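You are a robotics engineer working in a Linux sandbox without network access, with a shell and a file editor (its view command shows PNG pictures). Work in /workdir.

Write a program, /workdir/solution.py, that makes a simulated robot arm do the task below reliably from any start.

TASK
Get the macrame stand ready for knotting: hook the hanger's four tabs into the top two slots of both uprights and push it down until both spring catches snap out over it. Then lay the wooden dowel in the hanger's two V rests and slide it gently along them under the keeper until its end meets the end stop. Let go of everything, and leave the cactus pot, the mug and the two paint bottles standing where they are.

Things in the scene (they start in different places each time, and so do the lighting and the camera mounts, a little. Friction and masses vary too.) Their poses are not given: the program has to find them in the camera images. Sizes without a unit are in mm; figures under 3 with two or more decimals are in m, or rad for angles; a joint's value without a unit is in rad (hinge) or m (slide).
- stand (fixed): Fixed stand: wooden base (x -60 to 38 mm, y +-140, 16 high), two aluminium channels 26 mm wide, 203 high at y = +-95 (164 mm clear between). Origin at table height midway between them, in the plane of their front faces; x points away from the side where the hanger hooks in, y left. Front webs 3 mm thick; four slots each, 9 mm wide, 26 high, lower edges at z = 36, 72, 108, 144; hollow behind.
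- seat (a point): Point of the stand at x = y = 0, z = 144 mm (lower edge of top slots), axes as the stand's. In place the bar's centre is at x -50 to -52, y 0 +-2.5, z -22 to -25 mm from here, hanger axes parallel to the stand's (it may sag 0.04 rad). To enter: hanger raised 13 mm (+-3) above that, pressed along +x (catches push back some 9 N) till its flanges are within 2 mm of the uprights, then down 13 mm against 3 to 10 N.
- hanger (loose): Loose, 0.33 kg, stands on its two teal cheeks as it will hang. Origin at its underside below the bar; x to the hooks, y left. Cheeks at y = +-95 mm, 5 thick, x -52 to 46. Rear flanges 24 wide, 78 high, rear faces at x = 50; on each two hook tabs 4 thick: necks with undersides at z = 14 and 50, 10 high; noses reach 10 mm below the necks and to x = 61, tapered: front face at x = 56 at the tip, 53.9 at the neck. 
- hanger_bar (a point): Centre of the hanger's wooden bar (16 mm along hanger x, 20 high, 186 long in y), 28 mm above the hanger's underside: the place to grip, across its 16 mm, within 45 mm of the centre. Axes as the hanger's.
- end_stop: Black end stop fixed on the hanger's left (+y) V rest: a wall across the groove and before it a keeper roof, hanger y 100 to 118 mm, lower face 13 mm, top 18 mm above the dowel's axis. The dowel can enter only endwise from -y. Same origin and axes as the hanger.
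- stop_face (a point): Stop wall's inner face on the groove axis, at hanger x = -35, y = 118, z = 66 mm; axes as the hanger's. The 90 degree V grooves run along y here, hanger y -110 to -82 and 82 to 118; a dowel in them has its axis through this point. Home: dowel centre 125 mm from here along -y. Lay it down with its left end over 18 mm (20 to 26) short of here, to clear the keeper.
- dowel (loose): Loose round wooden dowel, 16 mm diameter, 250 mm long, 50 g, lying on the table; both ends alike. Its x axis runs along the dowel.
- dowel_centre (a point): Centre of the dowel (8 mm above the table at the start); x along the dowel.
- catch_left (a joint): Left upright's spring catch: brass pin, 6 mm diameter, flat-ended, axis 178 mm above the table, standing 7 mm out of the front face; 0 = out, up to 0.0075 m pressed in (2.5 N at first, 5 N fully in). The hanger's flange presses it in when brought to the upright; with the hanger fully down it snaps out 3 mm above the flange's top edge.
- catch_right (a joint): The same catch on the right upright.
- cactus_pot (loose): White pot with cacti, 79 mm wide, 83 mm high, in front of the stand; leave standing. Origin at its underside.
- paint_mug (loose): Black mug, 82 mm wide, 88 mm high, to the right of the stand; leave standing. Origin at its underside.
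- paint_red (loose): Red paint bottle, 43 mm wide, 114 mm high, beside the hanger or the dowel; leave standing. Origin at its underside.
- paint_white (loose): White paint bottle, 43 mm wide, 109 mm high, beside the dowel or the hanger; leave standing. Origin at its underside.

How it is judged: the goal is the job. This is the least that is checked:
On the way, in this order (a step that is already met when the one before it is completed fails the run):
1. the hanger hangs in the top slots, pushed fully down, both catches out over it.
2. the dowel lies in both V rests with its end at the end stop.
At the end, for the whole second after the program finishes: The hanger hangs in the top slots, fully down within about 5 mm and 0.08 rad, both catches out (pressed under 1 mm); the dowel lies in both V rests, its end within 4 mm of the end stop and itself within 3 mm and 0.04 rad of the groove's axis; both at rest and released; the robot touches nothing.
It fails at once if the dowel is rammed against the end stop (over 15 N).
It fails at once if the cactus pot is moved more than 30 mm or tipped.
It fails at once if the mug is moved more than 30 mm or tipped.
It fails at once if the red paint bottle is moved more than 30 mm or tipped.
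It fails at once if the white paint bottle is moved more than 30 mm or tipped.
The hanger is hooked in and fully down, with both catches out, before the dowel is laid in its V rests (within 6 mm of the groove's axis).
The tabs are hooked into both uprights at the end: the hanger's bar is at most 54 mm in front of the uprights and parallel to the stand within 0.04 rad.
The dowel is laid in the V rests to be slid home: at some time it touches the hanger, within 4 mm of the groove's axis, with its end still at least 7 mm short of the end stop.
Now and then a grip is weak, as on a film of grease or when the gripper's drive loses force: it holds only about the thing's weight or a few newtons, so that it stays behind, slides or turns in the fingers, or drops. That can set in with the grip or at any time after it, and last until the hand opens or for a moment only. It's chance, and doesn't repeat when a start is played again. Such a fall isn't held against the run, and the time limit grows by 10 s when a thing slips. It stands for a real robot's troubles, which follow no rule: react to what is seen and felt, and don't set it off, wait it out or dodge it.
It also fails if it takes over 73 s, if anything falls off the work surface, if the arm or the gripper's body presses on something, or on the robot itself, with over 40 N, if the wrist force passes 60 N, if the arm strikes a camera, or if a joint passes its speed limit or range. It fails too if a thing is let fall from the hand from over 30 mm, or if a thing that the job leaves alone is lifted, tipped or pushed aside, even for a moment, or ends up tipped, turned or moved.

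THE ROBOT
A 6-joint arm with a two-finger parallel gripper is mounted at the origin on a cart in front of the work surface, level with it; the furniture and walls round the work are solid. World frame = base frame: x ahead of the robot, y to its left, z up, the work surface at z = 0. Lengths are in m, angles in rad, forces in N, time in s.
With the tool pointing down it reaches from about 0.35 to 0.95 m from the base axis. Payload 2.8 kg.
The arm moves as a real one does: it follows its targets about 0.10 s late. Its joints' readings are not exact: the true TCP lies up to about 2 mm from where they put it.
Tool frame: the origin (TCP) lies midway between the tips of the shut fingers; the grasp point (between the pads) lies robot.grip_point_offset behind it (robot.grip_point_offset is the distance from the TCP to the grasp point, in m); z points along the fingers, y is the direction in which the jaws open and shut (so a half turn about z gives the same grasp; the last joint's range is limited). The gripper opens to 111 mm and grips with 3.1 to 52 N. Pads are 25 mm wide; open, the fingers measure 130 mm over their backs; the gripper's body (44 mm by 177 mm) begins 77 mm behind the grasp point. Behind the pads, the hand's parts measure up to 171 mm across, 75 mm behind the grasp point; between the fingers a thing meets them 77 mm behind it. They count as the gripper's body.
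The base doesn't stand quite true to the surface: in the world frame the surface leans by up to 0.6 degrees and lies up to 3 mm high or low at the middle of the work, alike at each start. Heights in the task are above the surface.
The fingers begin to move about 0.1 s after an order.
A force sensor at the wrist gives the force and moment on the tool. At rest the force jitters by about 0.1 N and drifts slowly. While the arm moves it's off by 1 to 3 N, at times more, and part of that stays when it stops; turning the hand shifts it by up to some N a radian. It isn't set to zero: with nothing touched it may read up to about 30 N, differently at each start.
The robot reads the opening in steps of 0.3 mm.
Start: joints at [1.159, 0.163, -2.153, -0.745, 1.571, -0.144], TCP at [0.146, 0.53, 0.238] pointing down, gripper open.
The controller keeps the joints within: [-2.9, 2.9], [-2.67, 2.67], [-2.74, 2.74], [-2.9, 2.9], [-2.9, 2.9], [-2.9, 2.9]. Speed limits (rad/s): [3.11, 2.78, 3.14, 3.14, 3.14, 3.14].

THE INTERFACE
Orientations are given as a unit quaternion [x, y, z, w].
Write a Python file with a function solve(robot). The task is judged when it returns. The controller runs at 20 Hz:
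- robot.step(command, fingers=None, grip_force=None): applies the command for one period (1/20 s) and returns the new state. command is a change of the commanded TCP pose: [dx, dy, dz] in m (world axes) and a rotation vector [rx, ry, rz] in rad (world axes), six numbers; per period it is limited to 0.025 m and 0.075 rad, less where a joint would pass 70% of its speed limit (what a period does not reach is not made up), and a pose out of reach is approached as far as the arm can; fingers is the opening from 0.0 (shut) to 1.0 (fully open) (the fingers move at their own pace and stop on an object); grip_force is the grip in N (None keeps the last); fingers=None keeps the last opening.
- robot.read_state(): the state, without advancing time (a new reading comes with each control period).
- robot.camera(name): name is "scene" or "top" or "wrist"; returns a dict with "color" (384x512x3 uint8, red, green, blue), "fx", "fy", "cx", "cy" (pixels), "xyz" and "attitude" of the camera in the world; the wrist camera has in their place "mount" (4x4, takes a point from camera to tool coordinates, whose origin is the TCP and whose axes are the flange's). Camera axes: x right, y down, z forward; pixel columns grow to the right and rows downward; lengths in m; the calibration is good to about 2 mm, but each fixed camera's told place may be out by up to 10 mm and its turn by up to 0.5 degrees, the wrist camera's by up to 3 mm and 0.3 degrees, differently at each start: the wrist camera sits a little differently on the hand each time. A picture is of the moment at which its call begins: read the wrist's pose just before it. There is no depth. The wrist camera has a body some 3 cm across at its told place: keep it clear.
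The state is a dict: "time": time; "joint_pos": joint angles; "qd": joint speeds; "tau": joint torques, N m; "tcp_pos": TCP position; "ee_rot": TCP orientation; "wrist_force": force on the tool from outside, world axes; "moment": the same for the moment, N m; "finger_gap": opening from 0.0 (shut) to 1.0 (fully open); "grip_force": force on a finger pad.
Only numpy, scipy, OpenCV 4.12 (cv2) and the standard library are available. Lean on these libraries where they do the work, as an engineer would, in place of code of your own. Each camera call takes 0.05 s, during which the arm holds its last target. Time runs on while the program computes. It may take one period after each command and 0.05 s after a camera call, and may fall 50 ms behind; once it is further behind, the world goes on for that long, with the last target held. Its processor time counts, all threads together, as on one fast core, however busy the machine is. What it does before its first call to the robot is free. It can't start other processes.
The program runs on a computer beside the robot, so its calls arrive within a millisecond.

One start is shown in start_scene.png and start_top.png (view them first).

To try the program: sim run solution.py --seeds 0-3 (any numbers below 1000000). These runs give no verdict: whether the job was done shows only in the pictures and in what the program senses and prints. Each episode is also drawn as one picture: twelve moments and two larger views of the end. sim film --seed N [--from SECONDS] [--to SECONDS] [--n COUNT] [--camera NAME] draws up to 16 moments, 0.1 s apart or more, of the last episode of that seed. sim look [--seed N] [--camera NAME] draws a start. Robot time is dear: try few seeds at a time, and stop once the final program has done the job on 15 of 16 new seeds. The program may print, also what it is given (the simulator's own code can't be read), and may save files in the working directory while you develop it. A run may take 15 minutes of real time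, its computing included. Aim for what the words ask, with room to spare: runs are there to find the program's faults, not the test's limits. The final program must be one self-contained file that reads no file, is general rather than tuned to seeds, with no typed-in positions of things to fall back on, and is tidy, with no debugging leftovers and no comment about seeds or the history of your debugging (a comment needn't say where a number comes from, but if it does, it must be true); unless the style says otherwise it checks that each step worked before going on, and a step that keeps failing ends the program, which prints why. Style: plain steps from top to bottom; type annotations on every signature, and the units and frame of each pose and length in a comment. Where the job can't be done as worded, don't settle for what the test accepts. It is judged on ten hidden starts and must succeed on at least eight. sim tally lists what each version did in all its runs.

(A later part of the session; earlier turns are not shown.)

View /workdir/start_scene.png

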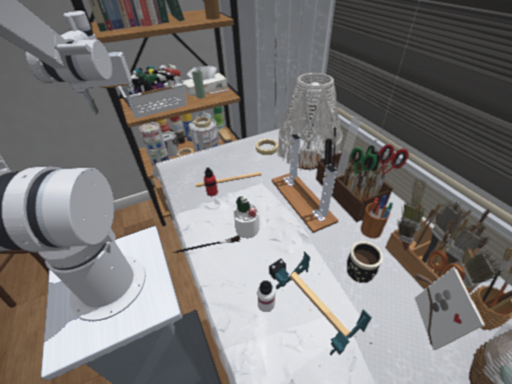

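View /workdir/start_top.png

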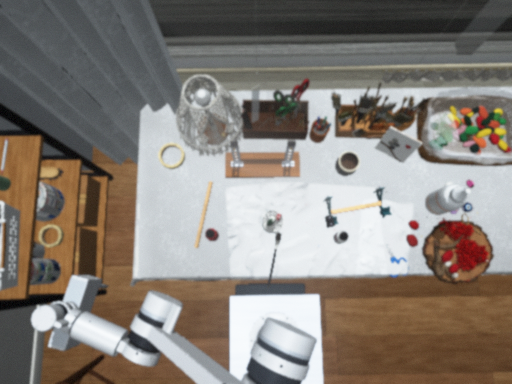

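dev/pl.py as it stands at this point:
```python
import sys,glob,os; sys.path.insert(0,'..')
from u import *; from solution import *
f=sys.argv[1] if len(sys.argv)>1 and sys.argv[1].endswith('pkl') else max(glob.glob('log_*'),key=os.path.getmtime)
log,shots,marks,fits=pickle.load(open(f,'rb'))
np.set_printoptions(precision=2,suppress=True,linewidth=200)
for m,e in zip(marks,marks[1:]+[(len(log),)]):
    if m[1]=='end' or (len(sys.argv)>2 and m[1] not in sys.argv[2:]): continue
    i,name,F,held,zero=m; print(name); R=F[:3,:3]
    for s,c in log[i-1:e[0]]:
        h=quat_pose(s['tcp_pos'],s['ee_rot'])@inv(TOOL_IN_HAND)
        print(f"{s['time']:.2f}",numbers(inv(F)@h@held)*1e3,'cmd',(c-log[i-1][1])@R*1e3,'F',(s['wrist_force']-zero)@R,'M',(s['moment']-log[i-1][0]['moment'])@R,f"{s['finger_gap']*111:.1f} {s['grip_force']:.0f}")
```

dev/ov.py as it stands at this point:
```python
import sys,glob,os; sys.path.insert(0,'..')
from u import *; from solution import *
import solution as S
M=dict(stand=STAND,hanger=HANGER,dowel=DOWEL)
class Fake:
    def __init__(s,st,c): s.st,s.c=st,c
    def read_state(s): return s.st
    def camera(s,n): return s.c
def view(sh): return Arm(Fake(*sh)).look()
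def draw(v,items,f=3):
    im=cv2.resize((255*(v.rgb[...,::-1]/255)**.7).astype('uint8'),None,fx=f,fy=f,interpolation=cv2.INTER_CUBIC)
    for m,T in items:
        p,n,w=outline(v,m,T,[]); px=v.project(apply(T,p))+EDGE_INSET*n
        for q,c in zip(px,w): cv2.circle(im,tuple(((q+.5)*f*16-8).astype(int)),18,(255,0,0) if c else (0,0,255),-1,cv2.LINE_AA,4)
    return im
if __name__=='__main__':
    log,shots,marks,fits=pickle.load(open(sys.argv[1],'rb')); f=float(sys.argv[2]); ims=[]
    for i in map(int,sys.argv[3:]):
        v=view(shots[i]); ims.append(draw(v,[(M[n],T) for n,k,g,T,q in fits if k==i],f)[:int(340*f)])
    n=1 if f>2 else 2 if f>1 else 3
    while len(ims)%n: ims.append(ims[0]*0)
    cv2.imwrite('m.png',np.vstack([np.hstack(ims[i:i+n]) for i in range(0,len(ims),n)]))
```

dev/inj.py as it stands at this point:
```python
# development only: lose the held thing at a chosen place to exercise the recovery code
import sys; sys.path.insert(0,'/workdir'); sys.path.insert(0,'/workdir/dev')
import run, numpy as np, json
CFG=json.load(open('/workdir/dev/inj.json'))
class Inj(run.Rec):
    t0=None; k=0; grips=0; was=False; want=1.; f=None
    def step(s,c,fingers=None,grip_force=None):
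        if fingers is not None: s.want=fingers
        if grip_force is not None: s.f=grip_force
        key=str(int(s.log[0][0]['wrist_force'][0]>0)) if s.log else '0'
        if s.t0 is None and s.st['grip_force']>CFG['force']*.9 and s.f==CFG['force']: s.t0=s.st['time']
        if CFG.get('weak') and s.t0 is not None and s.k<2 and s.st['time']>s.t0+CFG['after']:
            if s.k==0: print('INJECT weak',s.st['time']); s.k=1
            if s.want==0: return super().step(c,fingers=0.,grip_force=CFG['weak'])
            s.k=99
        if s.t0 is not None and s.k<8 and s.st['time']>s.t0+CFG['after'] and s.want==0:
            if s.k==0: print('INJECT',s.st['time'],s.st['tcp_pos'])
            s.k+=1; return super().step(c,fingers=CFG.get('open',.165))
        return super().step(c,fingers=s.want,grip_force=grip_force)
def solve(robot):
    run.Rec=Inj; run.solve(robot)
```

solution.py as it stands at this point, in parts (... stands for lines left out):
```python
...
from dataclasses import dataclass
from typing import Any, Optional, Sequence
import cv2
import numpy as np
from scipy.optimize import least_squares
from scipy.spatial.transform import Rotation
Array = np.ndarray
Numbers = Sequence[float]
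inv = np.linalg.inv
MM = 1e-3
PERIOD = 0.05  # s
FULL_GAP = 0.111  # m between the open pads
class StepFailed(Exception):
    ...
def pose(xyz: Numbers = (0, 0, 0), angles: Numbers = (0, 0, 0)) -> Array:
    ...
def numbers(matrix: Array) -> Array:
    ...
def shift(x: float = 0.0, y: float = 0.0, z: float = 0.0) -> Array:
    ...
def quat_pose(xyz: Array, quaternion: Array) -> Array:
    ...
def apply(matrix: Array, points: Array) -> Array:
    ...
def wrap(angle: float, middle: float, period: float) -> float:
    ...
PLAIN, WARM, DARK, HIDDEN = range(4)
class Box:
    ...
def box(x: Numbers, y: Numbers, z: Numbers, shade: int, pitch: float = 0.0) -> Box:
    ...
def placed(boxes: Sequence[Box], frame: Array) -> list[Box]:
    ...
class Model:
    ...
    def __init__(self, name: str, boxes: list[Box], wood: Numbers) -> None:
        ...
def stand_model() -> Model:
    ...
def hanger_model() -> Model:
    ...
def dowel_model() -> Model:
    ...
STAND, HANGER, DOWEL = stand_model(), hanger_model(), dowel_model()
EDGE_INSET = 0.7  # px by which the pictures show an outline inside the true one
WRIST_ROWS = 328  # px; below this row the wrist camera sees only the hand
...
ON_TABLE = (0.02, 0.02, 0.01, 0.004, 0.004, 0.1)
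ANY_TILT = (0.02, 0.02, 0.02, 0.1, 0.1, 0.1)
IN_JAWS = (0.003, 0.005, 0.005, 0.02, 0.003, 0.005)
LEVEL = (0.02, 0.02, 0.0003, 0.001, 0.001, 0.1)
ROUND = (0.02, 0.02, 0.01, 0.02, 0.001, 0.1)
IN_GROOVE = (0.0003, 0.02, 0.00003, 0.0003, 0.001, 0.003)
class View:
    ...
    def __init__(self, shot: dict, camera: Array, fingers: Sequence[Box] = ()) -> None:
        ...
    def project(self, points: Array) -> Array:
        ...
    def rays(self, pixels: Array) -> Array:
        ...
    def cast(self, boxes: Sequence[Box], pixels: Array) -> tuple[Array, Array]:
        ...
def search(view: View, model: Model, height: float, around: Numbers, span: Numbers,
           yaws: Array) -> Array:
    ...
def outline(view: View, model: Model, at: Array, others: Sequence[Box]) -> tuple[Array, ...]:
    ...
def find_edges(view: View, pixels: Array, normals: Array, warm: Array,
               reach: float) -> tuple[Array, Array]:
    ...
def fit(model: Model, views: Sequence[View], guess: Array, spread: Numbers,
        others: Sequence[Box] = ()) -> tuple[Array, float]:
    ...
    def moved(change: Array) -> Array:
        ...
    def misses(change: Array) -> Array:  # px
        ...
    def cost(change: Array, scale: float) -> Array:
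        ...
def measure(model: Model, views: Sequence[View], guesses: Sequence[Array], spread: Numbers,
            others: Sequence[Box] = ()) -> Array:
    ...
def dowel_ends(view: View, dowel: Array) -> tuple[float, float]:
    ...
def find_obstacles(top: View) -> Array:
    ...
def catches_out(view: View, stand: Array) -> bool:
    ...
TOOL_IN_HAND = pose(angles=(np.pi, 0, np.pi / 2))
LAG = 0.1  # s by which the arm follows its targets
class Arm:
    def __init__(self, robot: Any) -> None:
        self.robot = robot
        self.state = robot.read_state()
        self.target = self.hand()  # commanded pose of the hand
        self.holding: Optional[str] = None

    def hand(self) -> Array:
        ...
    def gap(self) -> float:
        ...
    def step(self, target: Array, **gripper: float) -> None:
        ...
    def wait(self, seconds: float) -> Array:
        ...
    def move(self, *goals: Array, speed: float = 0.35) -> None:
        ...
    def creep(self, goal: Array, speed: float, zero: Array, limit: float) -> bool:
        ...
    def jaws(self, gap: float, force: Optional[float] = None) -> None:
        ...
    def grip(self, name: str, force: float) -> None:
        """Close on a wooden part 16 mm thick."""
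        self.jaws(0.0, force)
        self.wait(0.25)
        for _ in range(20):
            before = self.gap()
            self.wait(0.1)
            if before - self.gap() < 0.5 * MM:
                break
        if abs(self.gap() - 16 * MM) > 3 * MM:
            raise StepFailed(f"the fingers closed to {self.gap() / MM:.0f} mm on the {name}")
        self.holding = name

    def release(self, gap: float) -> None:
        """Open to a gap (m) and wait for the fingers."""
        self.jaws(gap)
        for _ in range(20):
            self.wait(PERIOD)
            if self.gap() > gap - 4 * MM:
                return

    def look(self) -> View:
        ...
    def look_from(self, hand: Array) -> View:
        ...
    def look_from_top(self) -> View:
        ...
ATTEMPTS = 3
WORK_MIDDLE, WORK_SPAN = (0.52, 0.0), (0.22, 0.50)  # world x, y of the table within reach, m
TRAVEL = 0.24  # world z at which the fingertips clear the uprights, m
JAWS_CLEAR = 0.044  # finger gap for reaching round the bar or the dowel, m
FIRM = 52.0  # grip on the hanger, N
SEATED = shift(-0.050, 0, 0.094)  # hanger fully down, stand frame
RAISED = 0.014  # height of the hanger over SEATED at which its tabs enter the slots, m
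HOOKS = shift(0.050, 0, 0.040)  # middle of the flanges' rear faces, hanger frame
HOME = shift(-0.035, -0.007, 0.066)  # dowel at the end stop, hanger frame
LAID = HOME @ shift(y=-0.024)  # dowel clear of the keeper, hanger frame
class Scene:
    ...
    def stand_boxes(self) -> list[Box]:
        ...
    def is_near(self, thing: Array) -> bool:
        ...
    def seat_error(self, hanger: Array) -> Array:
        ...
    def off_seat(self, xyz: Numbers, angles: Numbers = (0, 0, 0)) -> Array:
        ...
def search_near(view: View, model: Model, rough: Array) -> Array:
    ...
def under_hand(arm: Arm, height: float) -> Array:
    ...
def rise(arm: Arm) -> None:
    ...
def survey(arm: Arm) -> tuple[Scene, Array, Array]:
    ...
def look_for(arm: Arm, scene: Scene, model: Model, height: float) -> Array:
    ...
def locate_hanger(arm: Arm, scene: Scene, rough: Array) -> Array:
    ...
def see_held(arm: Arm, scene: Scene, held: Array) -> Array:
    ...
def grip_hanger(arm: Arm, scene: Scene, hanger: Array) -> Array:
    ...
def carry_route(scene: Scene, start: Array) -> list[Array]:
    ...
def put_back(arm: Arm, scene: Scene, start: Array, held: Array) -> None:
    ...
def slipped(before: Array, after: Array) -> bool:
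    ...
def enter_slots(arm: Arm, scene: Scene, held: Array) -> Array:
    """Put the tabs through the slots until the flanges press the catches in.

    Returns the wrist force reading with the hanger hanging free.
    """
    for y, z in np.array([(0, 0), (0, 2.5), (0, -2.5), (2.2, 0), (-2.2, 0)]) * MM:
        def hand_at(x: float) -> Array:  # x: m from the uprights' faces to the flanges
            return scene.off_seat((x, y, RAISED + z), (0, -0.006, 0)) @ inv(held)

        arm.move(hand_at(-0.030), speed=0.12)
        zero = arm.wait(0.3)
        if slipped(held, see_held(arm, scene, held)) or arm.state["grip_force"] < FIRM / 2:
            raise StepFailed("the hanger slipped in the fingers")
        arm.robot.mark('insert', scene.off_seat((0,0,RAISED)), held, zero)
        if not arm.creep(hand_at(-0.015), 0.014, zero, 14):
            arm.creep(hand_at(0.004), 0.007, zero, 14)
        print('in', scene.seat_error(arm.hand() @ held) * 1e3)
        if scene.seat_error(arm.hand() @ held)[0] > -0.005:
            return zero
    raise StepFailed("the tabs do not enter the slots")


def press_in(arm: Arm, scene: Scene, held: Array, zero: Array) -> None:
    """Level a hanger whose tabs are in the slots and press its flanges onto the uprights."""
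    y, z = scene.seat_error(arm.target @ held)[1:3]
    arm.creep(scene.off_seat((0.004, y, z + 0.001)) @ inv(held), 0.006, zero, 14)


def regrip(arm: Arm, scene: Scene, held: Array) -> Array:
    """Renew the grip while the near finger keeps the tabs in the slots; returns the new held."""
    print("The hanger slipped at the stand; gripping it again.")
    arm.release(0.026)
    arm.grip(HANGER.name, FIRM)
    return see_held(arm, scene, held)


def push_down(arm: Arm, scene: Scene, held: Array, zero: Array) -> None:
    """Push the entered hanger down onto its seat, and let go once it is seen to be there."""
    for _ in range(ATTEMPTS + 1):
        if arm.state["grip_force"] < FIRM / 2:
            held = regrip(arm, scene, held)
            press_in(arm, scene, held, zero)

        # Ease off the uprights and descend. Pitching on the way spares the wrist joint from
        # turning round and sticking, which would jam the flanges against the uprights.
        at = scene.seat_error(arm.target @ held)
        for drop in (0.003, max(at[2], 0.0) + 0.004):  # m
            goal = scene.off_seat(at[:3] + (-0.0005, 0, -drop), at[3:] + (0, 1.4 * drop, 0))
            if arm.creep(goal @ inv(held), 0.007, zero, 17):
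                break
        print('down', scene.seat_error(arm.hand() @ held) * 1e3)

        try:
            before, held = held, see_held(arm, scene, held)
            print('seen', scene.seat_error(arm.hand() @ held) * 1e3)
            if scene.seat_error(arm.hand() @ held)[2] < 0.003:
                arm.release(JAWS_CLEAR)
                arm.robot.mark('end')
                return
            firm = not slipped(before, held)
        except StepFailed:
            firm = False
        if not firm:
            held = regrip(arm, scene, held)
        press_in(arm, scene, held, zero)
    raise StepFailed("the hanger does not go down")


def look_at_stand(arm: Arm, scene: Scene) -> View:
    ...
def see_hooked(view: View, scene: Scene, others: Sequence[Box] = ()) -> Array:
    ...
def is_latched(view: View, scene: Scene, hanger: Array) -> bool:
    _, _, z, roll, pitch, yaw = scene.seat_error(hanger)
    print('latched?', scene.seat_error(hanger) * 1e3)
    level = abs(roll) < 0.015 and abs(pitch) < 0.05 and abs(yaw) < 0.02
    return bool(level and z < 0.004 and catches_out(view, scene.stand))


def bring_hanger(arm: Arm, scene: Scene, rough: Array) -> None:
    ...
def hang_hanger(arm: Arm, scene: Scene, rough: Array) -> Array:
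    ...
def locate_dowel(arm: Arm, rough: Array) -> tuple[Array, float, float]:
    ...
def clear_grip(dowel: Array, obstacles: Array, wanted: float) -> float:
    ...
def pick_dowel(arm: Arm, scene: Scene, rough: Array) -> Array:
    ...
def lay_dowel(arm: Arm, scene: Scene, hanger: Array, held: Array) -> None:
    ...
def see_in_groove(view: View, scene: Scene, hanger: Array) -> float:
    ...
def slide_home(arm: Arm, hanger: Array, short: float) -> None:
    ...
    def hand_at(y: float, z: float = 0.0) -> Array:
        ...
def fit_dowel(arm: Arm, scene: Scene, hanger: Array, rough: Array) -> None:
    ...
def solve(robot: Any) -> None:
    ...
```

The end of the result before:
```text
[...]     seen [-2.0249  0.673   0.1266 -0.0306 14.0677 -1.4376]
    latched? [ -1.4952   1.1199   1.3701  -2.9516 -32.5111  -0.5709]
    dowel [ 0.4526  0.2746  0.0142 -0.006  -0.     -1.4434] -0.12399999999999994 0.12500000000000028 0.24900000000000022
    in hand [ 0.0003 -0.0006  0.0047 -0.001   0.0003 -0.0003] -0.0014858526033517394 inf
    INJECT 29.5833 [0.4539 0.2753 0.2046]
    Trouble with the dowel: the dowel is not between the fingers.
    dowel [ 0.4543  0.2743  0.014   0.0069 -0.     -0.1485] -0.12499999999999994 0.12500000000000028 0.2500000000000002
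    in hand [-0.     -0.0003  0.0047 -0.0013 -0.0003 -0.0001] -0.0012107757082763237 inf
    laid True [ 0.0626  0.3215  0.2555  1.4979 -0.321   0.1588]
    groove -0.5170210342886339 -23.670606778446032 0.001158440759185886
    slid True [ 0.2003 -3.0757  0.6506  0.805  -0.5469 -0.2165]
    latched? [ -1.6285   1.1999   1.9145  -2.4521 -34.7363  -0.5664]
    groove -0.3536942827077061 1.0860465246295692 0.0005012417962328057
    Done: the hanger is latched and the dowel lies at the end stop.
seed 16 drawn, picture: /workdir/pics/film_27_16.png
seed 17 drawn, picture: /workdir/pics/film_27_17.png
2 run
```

```bash
cd /workdir/dev; python3 pl.py log_96228_20501.pkl insert | sed -n '66,150p' | awk 'NR%2==0' | cut -c1-150; python3 ov.py log_96228_20501.pkl 1.9 7 8 10 11 12 13
```

View /workdir/dev/m.png

```text
16.09 [-1.04  0.5  -0.08  1.99 -4.89 -0.11] cmd [29.85  0.   -0.  ] F [-11.24   1.3    5.29] M [ 0.16  1.54 -0.14] 15.7 52
16.19 [-1.    0.53 -0.41  2.05 -3.61 -0.57] cmd [29.5  0.  -0. ] F [-19.68   0.14  10.96] M [-0.08  3.05 -0.14] 15.7 52
16.29 [-0.99  0.54 -0.45  2.11 -3.52 -0.57] cmd [29.36  0.   -0.62] F [-15.96  -0.36   7.89] M [-0.18  2.39 -0.12] 15.7 52
16.39 [-1.    0.54 -0.49  2.12 -3.45 -0.57] cmd [29.23  0.   -1.25] F [-16.98  -0.43   9.28] M [-0.16  2.52 -0.13] 15.7 52
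16.49 [-1.18  0.65 -1.25  2.63 -2.27 -0.52] cmd [29.09  0.   -1.87] F [-9.7  -0.23  5.6 ] M [-0.08  1.1  -0.04] 15.7 52
16.59 [-1.47  0.73 -2.2   3.07 -0.64 -0.51] cmd [28.96  0.   -2.5 ] F [-9.46 -0.35  5.17] M [-0.04  1.1  -0.04] 15.7 52
16.69 [-2.05  0.82 -3.53  3.62  2.06 -0.52] cmd [28.87  0.   -3.15] F [-8.59 -1.85 -2.97] M [-0.33  1.52 -0.02] 16.8 6
16.79 [-2.36  0.85 -4.47  3.87  3.72 -0.54] cmd [28.85  0.   -3.83] F [-11.31  -3.51  -0.04] M [-0.64  2.01  0.03] 16.8 10
16.89 [-2.6   0.83 -5.14  3.88  4.95 -0.55] cmd [28.82  0.   -4.52] F [-14.31  -3.04   2.94] M [-0.51  2.51  0.02] 17.0 14
16.99 [-2.83  0.83 -5.8   3.92  6.14 -0.54] cmd [28.8  0.  -5.2] F [-17.13  -2.45   6.64] M [-0.4   2.98  0.01] 17.0 18
17.09 [-2.55  0.92 -6.2   4.48  6.38 -0.48] cmd [28.77  0.   -5.89] F [-13.67   3.01   6.9 ] M [ 0.54  2.14 -0.05] 16.2 52
17.19 [-2.58  0.88 -6.81  4.59  7.32 -0.5 ] cmd [28.74  0.   -6.57] F [-14.33   1.25   7.83] M [ 0.23  2.19 -0.05] 16.5 52
17.29 [-2.59  0.86 -7.44  4.79  8.25 -0.52] cmd [28.72  0.   -7.25] F [-12.49   0.29   6.39] M [-0.    1.85 -0.04] 16.5 52
17.39 [-2.59  0.86 -8.11  5.05  9.23 -0.52] cmd [28.69  0.   -7.94] F [-12.12  -0.2    6.29] M [-0.01  1.74 -0.04] 16.5 52
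17.49 [-2.6   0.87 -8.79  5.33 10.24 -1.08] cmd [28.66  0.   -8.62] F [-10.68  -0.21   5.42] M [-0.01  1.5  -0.03] 16.5 52
17.59 [-2.61  0.88 -9.47  5.61 11.24 -1.08] cmd [28.64  0.   -9.31] F [-10.15  -0.02   5.5 ] M [-0.02  1.42 -0.  ] 16.5 52
17.69 [ -2.62   0.88 -10.15   5.88  12.22  -1.09] cmd [28.61  0.   -9.99] F [-9.89  0.43  5.27] M [-0.02  1.37 -0.04] 16.5 52
17.79 [ -2.63   0.88 -10.79   6.12  13.18  -1.08] cmd [ 28.58   0.   -10.68] F [-11.07   0.51   7.32] M [ 0.01  1.54 -0.02] 16.5 52
17.89 [ -2.66   0.86 -11.35   5.67  14.14  -0.83] cmd [ 28.56   0.   -11.36] F [-13.95   0.24  11.38] M [-0.01  2.01 -0.02] 16.5 52
17.99 [ -2.71   0.82 -11.78   4.2   15.17  -0.17] cmd [ 28.53   0.   -12.05] F [-21.89   0.22  20.69] M [-0.02  3.42 -0.03] 16.5 52
18.48 [ -2.73   0.81 -11.96   3.76  15.59  -0.54] cmd [ 28.56   0.   -11.35] F [-26.26   0.62  24.46] M [ 0.14  4.3  -0.01] 16.5 52
18.58 [ -2.38   0.88 -11.8    4.08  14.95  -0.45] cmd [ 28.56   0.   -11.35] F [-0.21  0.7   3.64] M [ 0.09 -0.    0.  ] 19.1 0
18.68 [ -1.25   0.55 -11.02   3.51  12.94  -0.5 ] cmd [ 28.56   0.   -11.35] F [0.23 0.19 3.81] M [ 0.03  0.   -0.  ] 29.9 0
18.78 [ -1.21   0.55 -11.     3.51  12.87  -0.49] cmd [ 28.56   0.   -11.35] F [-0.24  0.15  3.51] M [0.03 0.   0.01] 40.9 0
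```

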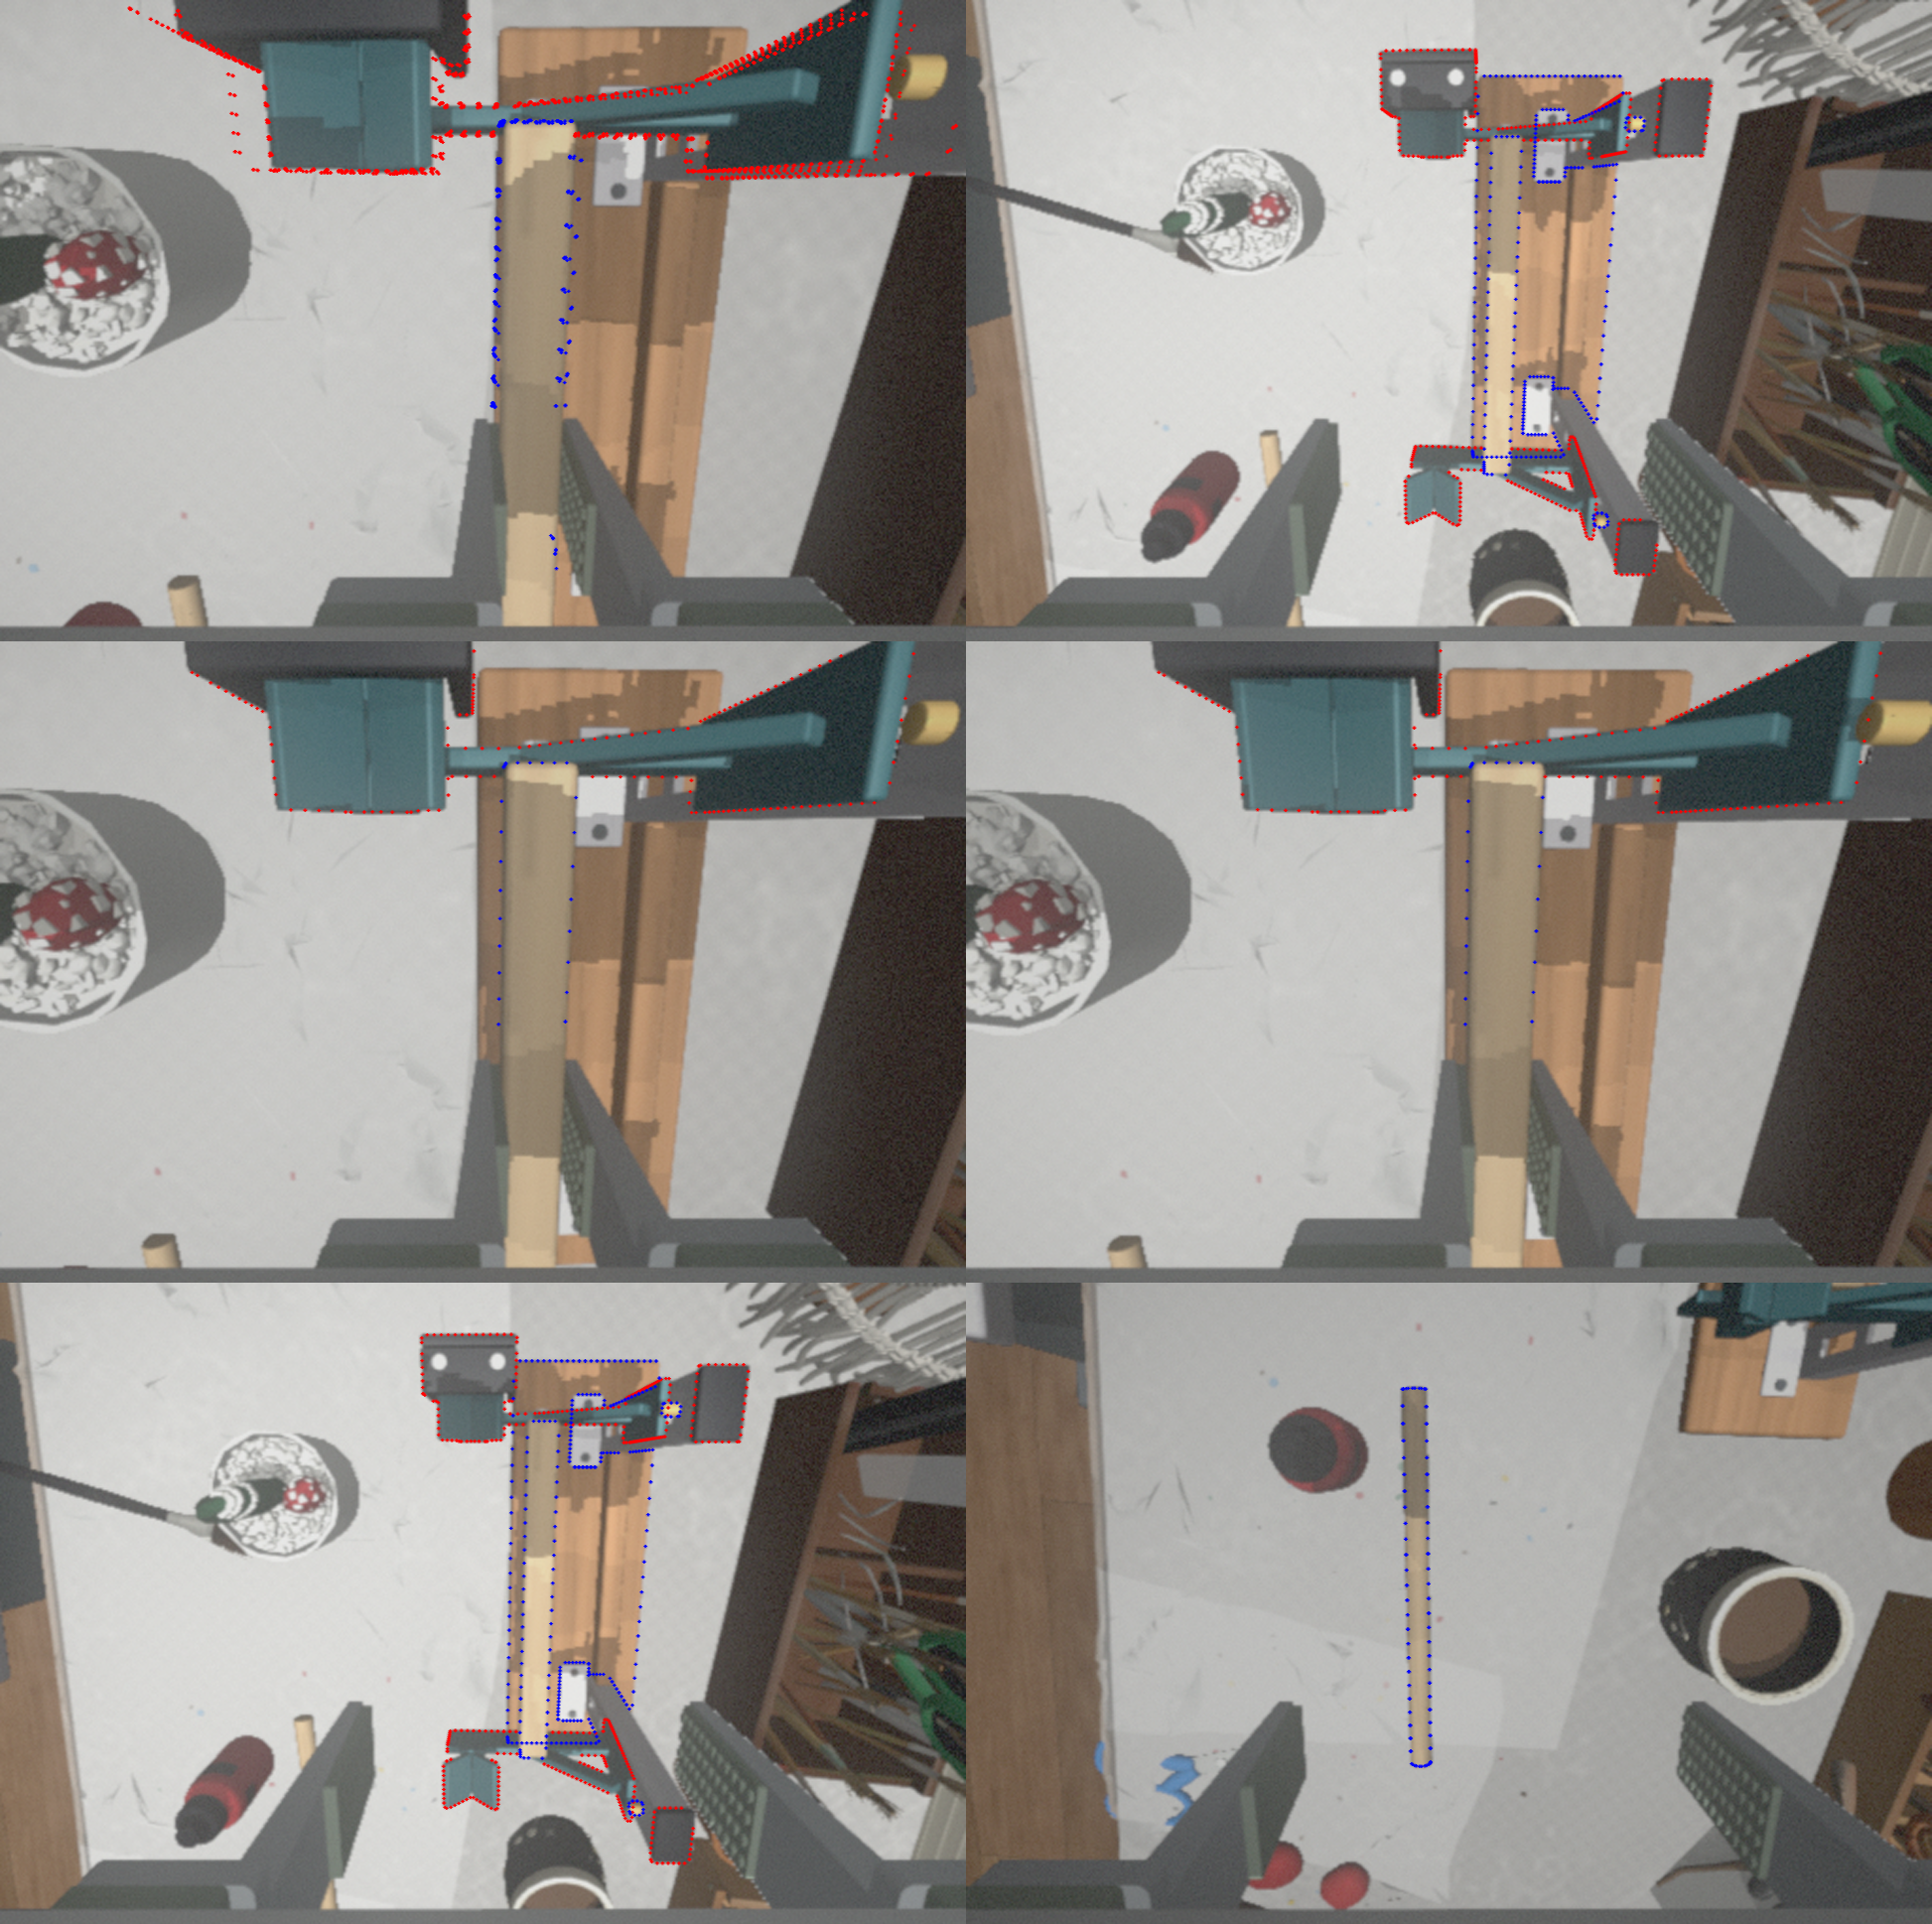

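```bash
cd /workdir; python3 - <<'E'
s=open('solution.py').read()
def rep(a,b):
    global s
    assert s.count(a)==1,(s.count(a),a); s=s.replace(a,b)
rep('''    arm.release(0.026)
''','''    y, z = scene.seat_error(arm.target @ held)[1:3]
    arm.move(scene.off_seat((-0.0025, y, z)) @ inv(held))  # closing must not force it in
    arm.release(0.024)
''')
rep('''        if arm.state["grip_force"] < FIRM / 2:
            held = regrip''','''        if not arm.grip_is_sound():
            held = regrip''')
rep('''or arm.state["grip_force"] < FIRM / 2:''','''or not arm.grip_is_sound():''')
rep('''            if scene.seat_error(arm.hand() @ held)[2] < 0.003:''','''            if arm.grip_is_sound() and scene.seat_error(arm.hand() @ held)[2] < 0.0018:''')
rep("firm = not slipped(before, held)","firm = arm.grip_is_sound() and not slipped(before, held)")
rep('''        self.holding = name

''','''        self.holding, self.grip_gap, self.grip_force = name, self.gap(), force

    def grip_is_sound(self) -> bool:
        """Whether the grip has kept its force and the part has not twisted the fingers apart."""
        strong = self.state["grip_force"] > self.grip_force / 2
        return strong and self.gap() < self.grip_gap + 0.7 * MM

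''')
rep('''        self.holding: Optional[str] = None
''','''        self.holding: Optional[str] = None  # name of the gripped thing
        self.grip_gap, self.grip_force = 0.0, 0.0  # m and N, when it was gripped
''')
rep("abs(pitch) < 0.05","abs(pitch) < 0.06")
rep("if self.gap() > gap - 4 * MM:","if self.gap() > gap - 3 * MM:")
rep("if abs(self.gap() - 16 * MM) > 3 * MM:","if abs(self.gap() - 16 * MM) > 4 * MM:")
open('solution.py','w').write(s)
E
echo '{"force":52,"after":5.6,"weak":3.5}' > dev/inj.json; sim run dev/inj.py --seeds 14 | grep -v "fit "; echo '{"force":52,"after":7.2,"weak":3.5}' > dev/inj.json; sim run dev/inj.py --seeds 18 | grep -v "fit "
```

```text
seed 14: ran (37.67 s, 1.32 s of it while the program computed)
  peaks (forces smoothed over 0.04 s; joint_speed as a share of its limit): {'wrist_N': 52.55, 'joint_speed': 0.37}
  printed:
    /workdir/dev/log_10313_20800.pkl
    INJECT weak 14.925
    in [ 2.5847  0.6772 13.6591  2.1532 -3.6246  0.0315]
    The hanger slipped at the stand; gripping it again.
    Trouble with the hanger: the hanger matches only 40% of its expected outline.
    Trouble with the hanger: the hanger matches only 21% of its expected outline.
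    Trouble with the hanger: the hanger matches only 21% of its expected outline.
    Stopped: the hanger is not latched after 3 attempts.
seed 14 drawn, picture: /workdir/pics/film_28_14.png
1 run
seed 18: stopped at 19.62 s: the force at the wrist passed 60 N (19.62 s, 0.87 s of it while the program computed)
  peaks (forces smoothed over 0.04 s; joint_speed as a share of its limit): {'wrist_N': 64.05, 'joint_speed': 0.31}
  printed:
    /workdir/dev/log_91079_20881.pkl
    in [-1.6204  0.4961 13.6698  1.9849 -3.2997 -0.4111]
    INJECT weak 16.3667
    down [-2.6371  0.6593 -4.3174  3.1344 23.3479  0.0695]
    The hanger slipped at the stand; gripping it again.
seed 18 drawn, picture: /workdir/pics/film_29_18.png
1 run
```

```bash
cd /workdir/dev; python3 pl.py log_10313_20800.pkl insert | sed -n '44,125p' | awk 'NR%2==0' | cut -c1-150; python3 ov.py log_10313_20800.pkl 1.9 6 7; cd ..; sim film --seed 18 --from 16.3 --to 19.6 --n 12 --camera wrist
```

View /workdir/dev/m.png

```text
15.22 [-8.    0.55  0.35  1.94 -6.29  0.15] cmd [22.25 -0.   -0.  ] F [-0.52  0.01 -1.58] M [0.06 0.08 0.  ] 17.8 3
15.32 [-7.58  0.59  0.08  2.03 -5.5   0.21] cmd [22.95 -0.   -0.  ] F [-1.77  0.51  0.51] M [ 0.21  0.42 -0.03] 18.1 4
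15.43 [-7.07  0.71 -0.08  2.15 -5.04 -0.23] cmd [23.64 -0.   -0.  ] F [-3.47  1.48  0.46] M [ 0.41  0.67 -0.05] 18.3 4
15.53 [-6.78  0.77 -0.39  2.14 -3.98 -0.07] cmd [24.33 -0.   -0.  ] F [-6.42  0.86  1.01] M [ 0.33  1.33 -0.03] 18.3 4
15.62 [-6.29  0.76 -0.55  2.16 -3.53 -0.06] cmd [25.02 -0.   -0.  ] F [-6.87  0.99  1.16] M [ 0.32  1.34 -0.04] 19.4 4
15.72 [-5.57  0.76 -0.53  2.16 -3.59 -0.01] cmd [25.71 -0.   -0.  ] F [-7.07  0.92  1.15] M [ 0.33  1.34 -0.04] 21.0 4
15.82 [-4.88  0.76 -0.52  2.16 -3.6   0.05] cmd [26.4 -0.  -0. ] F [-7.11  1.24  1.06] M [ 0.33  1.34 -0.05] 22.3 4
15.93 [-4.19  0.76 -0.52  2.16 -3.6   0.11] cmd [27.09 -0.   -0.  ] F [-7.18  1.2   0.9 ] M [ 0.32  1.33 -0.05] 23.6 4
16.02 [-3.5   0.76 -0.52  2.16 -3.6   0.17] cmd [27.78 -0.   -0.  ] F [-7.02  1.29  1.14] M [ 0.31  1.34 -0.06] 25.2 4
16.12 [-2.81  0.76 -0.52  2.16 -3.6   0.22] cmd [28.47 -0.   -0.  ] F [-7.13  0.94  0.95] M [ 0.32  1.33 -0.06] 26.5 4
16.23 [-2.11  0.76 -0.52  2.16 -3.6   0.28] cmd [29.16 -0.   -0.  ] F [-6.85  1.33  1.03] M [ 0.33  1.32 -0.06] 27.8 4
16.32 [-1.42  0.76 -0.52  2.16 -3.61  0.34] cmd [29.85 -0.   -0.  ] F [-6.77  1.17  0.86] M [ 0.34  1.34 -0.03] 29.4 4
16.43 [-0.73  0.76 -0.53  2.15 -3.61  0.39] cmd [30.55 -0.   -0.  ] F [-6.7   1.02  0.81] M [ 0.34  1.35 -0.06] 30.7 4
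16.52 [-0.04  0.76 -0.53  2.16 -3.61  0.45] cmd [31.24 -0.   -0.  ] F [-6.73  0.96  1.  ] M [ 0.33  1.32 -0.07] 32.0 4
16.62 [ 0.65  0.77 -0.52  2.16 -3.62  0.51] cmd [31.93 -0.   -0.  ] F [-6.98  1.24  1.24] M [ 0.34  1.34 -0.05] 33.3 4
16.73 [ 1.34  0.77 -0.52  2.16 -3.61  0.56] cmd [32.62 -0.   -0.  ] F [-6.51  1.21  1.1 ] M [ 0.33  1.32 -0.05] 34.9 4
16.82 [ 2.04  0.76 -0.52  2.15 -3.62 -0.02] cmd [33.31 -0.   -0.  ] F [-7.01  1.06  1.21] M [ 0.33  1.33 -0.05] 36.2 4
16.93 [ 2.73  0.76 -0.52  2.15 -3.62  0.03] cmd [34. -0. -0.] F [-6.57  0.95  1.42] M [ 0.33  1.34 -0.04] 37.5 4
17.02 [ 3.24  0.76 -0.56  2.15 -3.55  0.07] cmd [33.21 -0.    0.03] F [-6.69  1.12  1.21] M [ 0.31  1.31 -0.04] 38.5 3
17.12 [ 3.12  0.76 -0.68  2.16 -3.05  0.07] cmd [30.67 -0.    0.15] F [-6.93  0.88  1.6 ] M [ 0.27  1.33 -0.05] 38.5 4
17.23 [ 2.93  0.76 -0.85  2.17 -2.24  0.06] cmd [28.12 -0.    0.26] F [-6.66  0.61  1.45] M [ 0.19  1.33 -0.05] 38.0 4
17.32 [ 1.42  0.74 -1.81  2.1   0.69  0.01] cmd [27.34 -0.    0.29] F [-7.   -1.98  1.24] M [-0.26  1.34 -0.  ] 35.6 3
17.43 [ 0.39  0.78 -1.95  2.12  1.87  0.01] cmd [27.34 -0.    0.29] F [-6.72 -2.06  2.1 ] M [-0.34  1.36  0.02] 33.8 3
17.52 [-5.98  1.08 -6.73  3.08 19.24 -0.14] cmd [27.34 -0.    0.29] F [-5.7  -0.23  0.07] M [0.04 1.12 0.01] 23.1 3
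17.62 [-7.15  1.08 -7.54  2.88 21.77 -0.09] cmd [27.34 -0.    0.29] F [-44.6   -2.15  13.28] M [-0.33  8.55  0.06] 19.1 51
17.73 [-7.17  1.08 -7.57  2.9  21.85 -0.1 ] cmd [27.34 -0.    0.29] F [-44.78  -2.14  12.59] M [-0.31  8.62  0.07] 19.1 51
17.82 [-7.17  1.09 -7.57  2.9  21.85 -0.09] cmd [27.34 -0.    0.29] F [-44.97  -1.88  12.35] M [-0.31  8.63  0.07] 19.1 51
18.38 [-7.17  1.08 -7.57  2.9  21.84 -0.1 ] cmd [27.34 -0.    0.29] F [-44.66  -2.06  12.43] M [-0.3   8.64  0.07] 19.1 51
18.48 [-5.83  1.08 -6.48  3.02 17.46 -0.12] cmd [27.34 -0.    0.29] F [ 0.75 -0.51  3.36] M [0.04 0.01 0.01] 26.7 0
18.58 [-5.22  1.07 -5.75  2.9  14.88 -0.09] cmd [27.34 -0.    0.29] F [ 0.42 -0.28  2.92] M [0.05 0.03 0.01] 38.5 0
18.68 [-3.95  1.03 -3.35  2.62  8.97 -0.04] cmd [27.33  0.    0.62] F [ 0.45 -0.27  3.57] M [0.06 0.01 0.03] 43.2 0
18.78 [-3.03  1.01 -0.64  2.39  4.07 -0.  ] cmd [27.27  0.05  5.65] F [ 0.21 -0.16  2.77] M [0.05 0.01 0.01] 44.0 0
18.88 [-2.16  1.02  5.61  2.16 -0.62  0.03] cmd [27.07  0.2  20.84] F [ 0.56 -0.56  2.3 ] M [0.05 0.01 0.01] 44.0 0
18.98 [-3.05  1.19 19.34  2.35  3.34  0.  ] cmd [26.77  0.42 44.04] F [ 0.08 -0.65  2.41] M [0.06 0.02 0.01] 44.0 0
19.08 [-2.51  1.38 43.39  2.2   0.21  0.03] cmd [26.45  0.66 69.04] F [ 0.35 -0.84  1.81] M [0.05 0.02 0.02] 44.0 0
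19.18 [-1.74  1.59 71.06  1.92 -5.59  0.09] cmd [26.15  0.89 92.86] F [-0.09 -1.32  3.62] M [ 0.06  0.02 -0.  ] 44.0 0
19.28 [-1.45  1.81 96.38  1.72 -9.92  0.14] cmd [ 25.93   1.05 110.08] F [ 0.23 -1.48  3.94] M [0.07 0.03 0.01] 44.0 0
19.38 [ -1.16   1.96 114.91   1.52 -14.16   0.17] cmd [ 25.84   1.12 117.14] F [ 0.34 -0.81  3.72] M [0.06 0.03 0.02] 44.0 0
19.48 [ -1.61   2.04 122.09   1.55 -13.39   0.17] cmd [ 25.82   1.13 118.09] F [ 0.48 -0.36  4.02] M [0.07 0.02 0.01] 44.0 0
19.58 [ -3.05   2.1  121.07   1.86  -6.92   0.1 ] cmd [ 25.68   1.01 118.5 ] F [ 0.05 -0.24  3.28] M [ 0.06  0.04 -0.01] 44.0 0
19.68 [ -4.2    2.15 120.05   2.09  -2.21   0.06] cmd [ 23.44  -0.79 124.73] F [ 0.48 -0.07  3.68] M [ 0.06  0.   -0.  ] 51.6 0
picture: /workdir/pics/part_2_18.png
```

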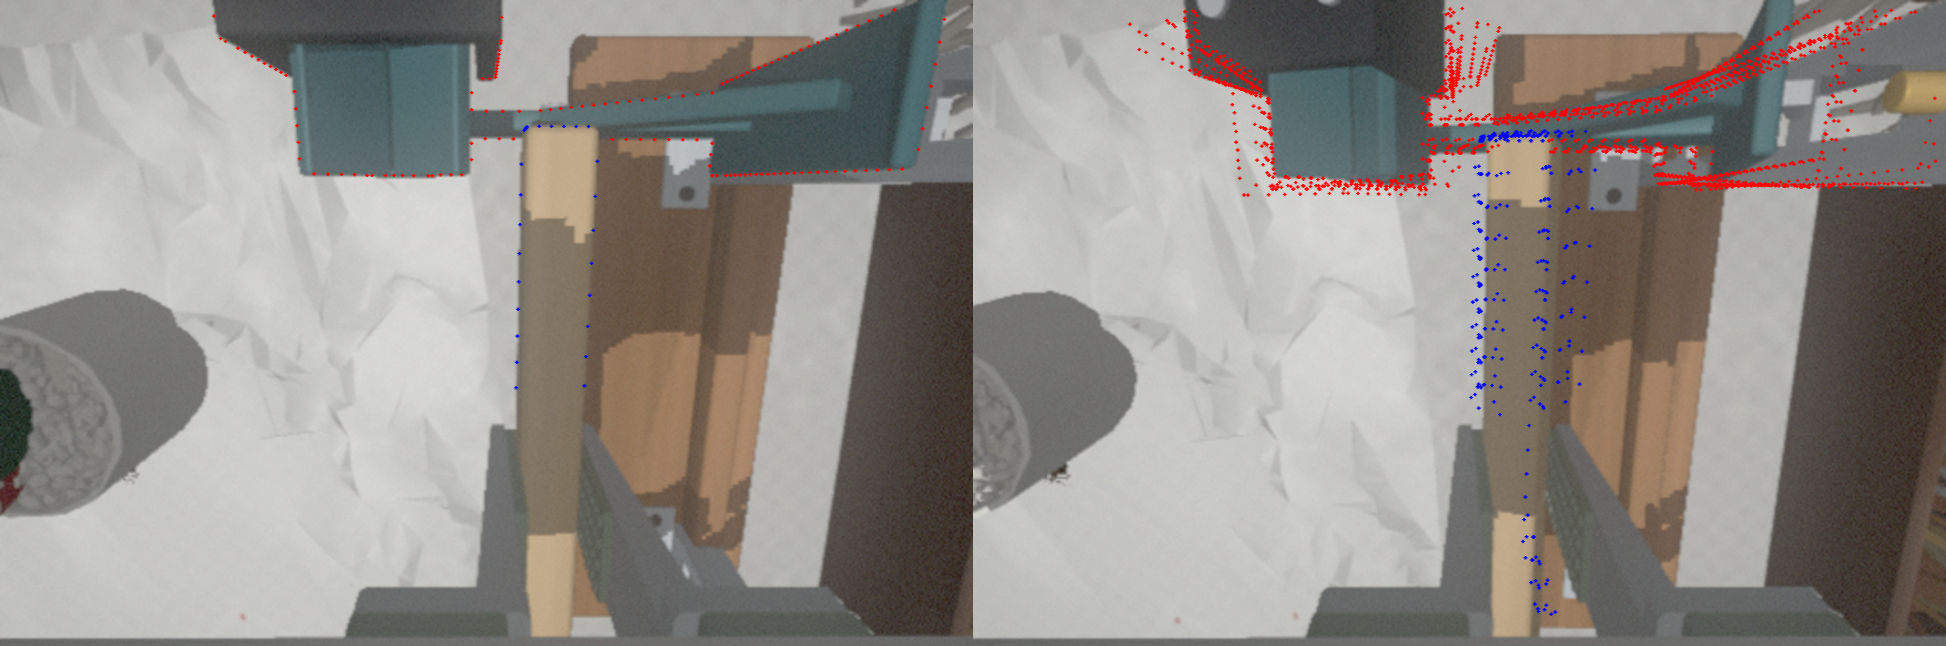

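View /workdir/pics/part_2_18.png

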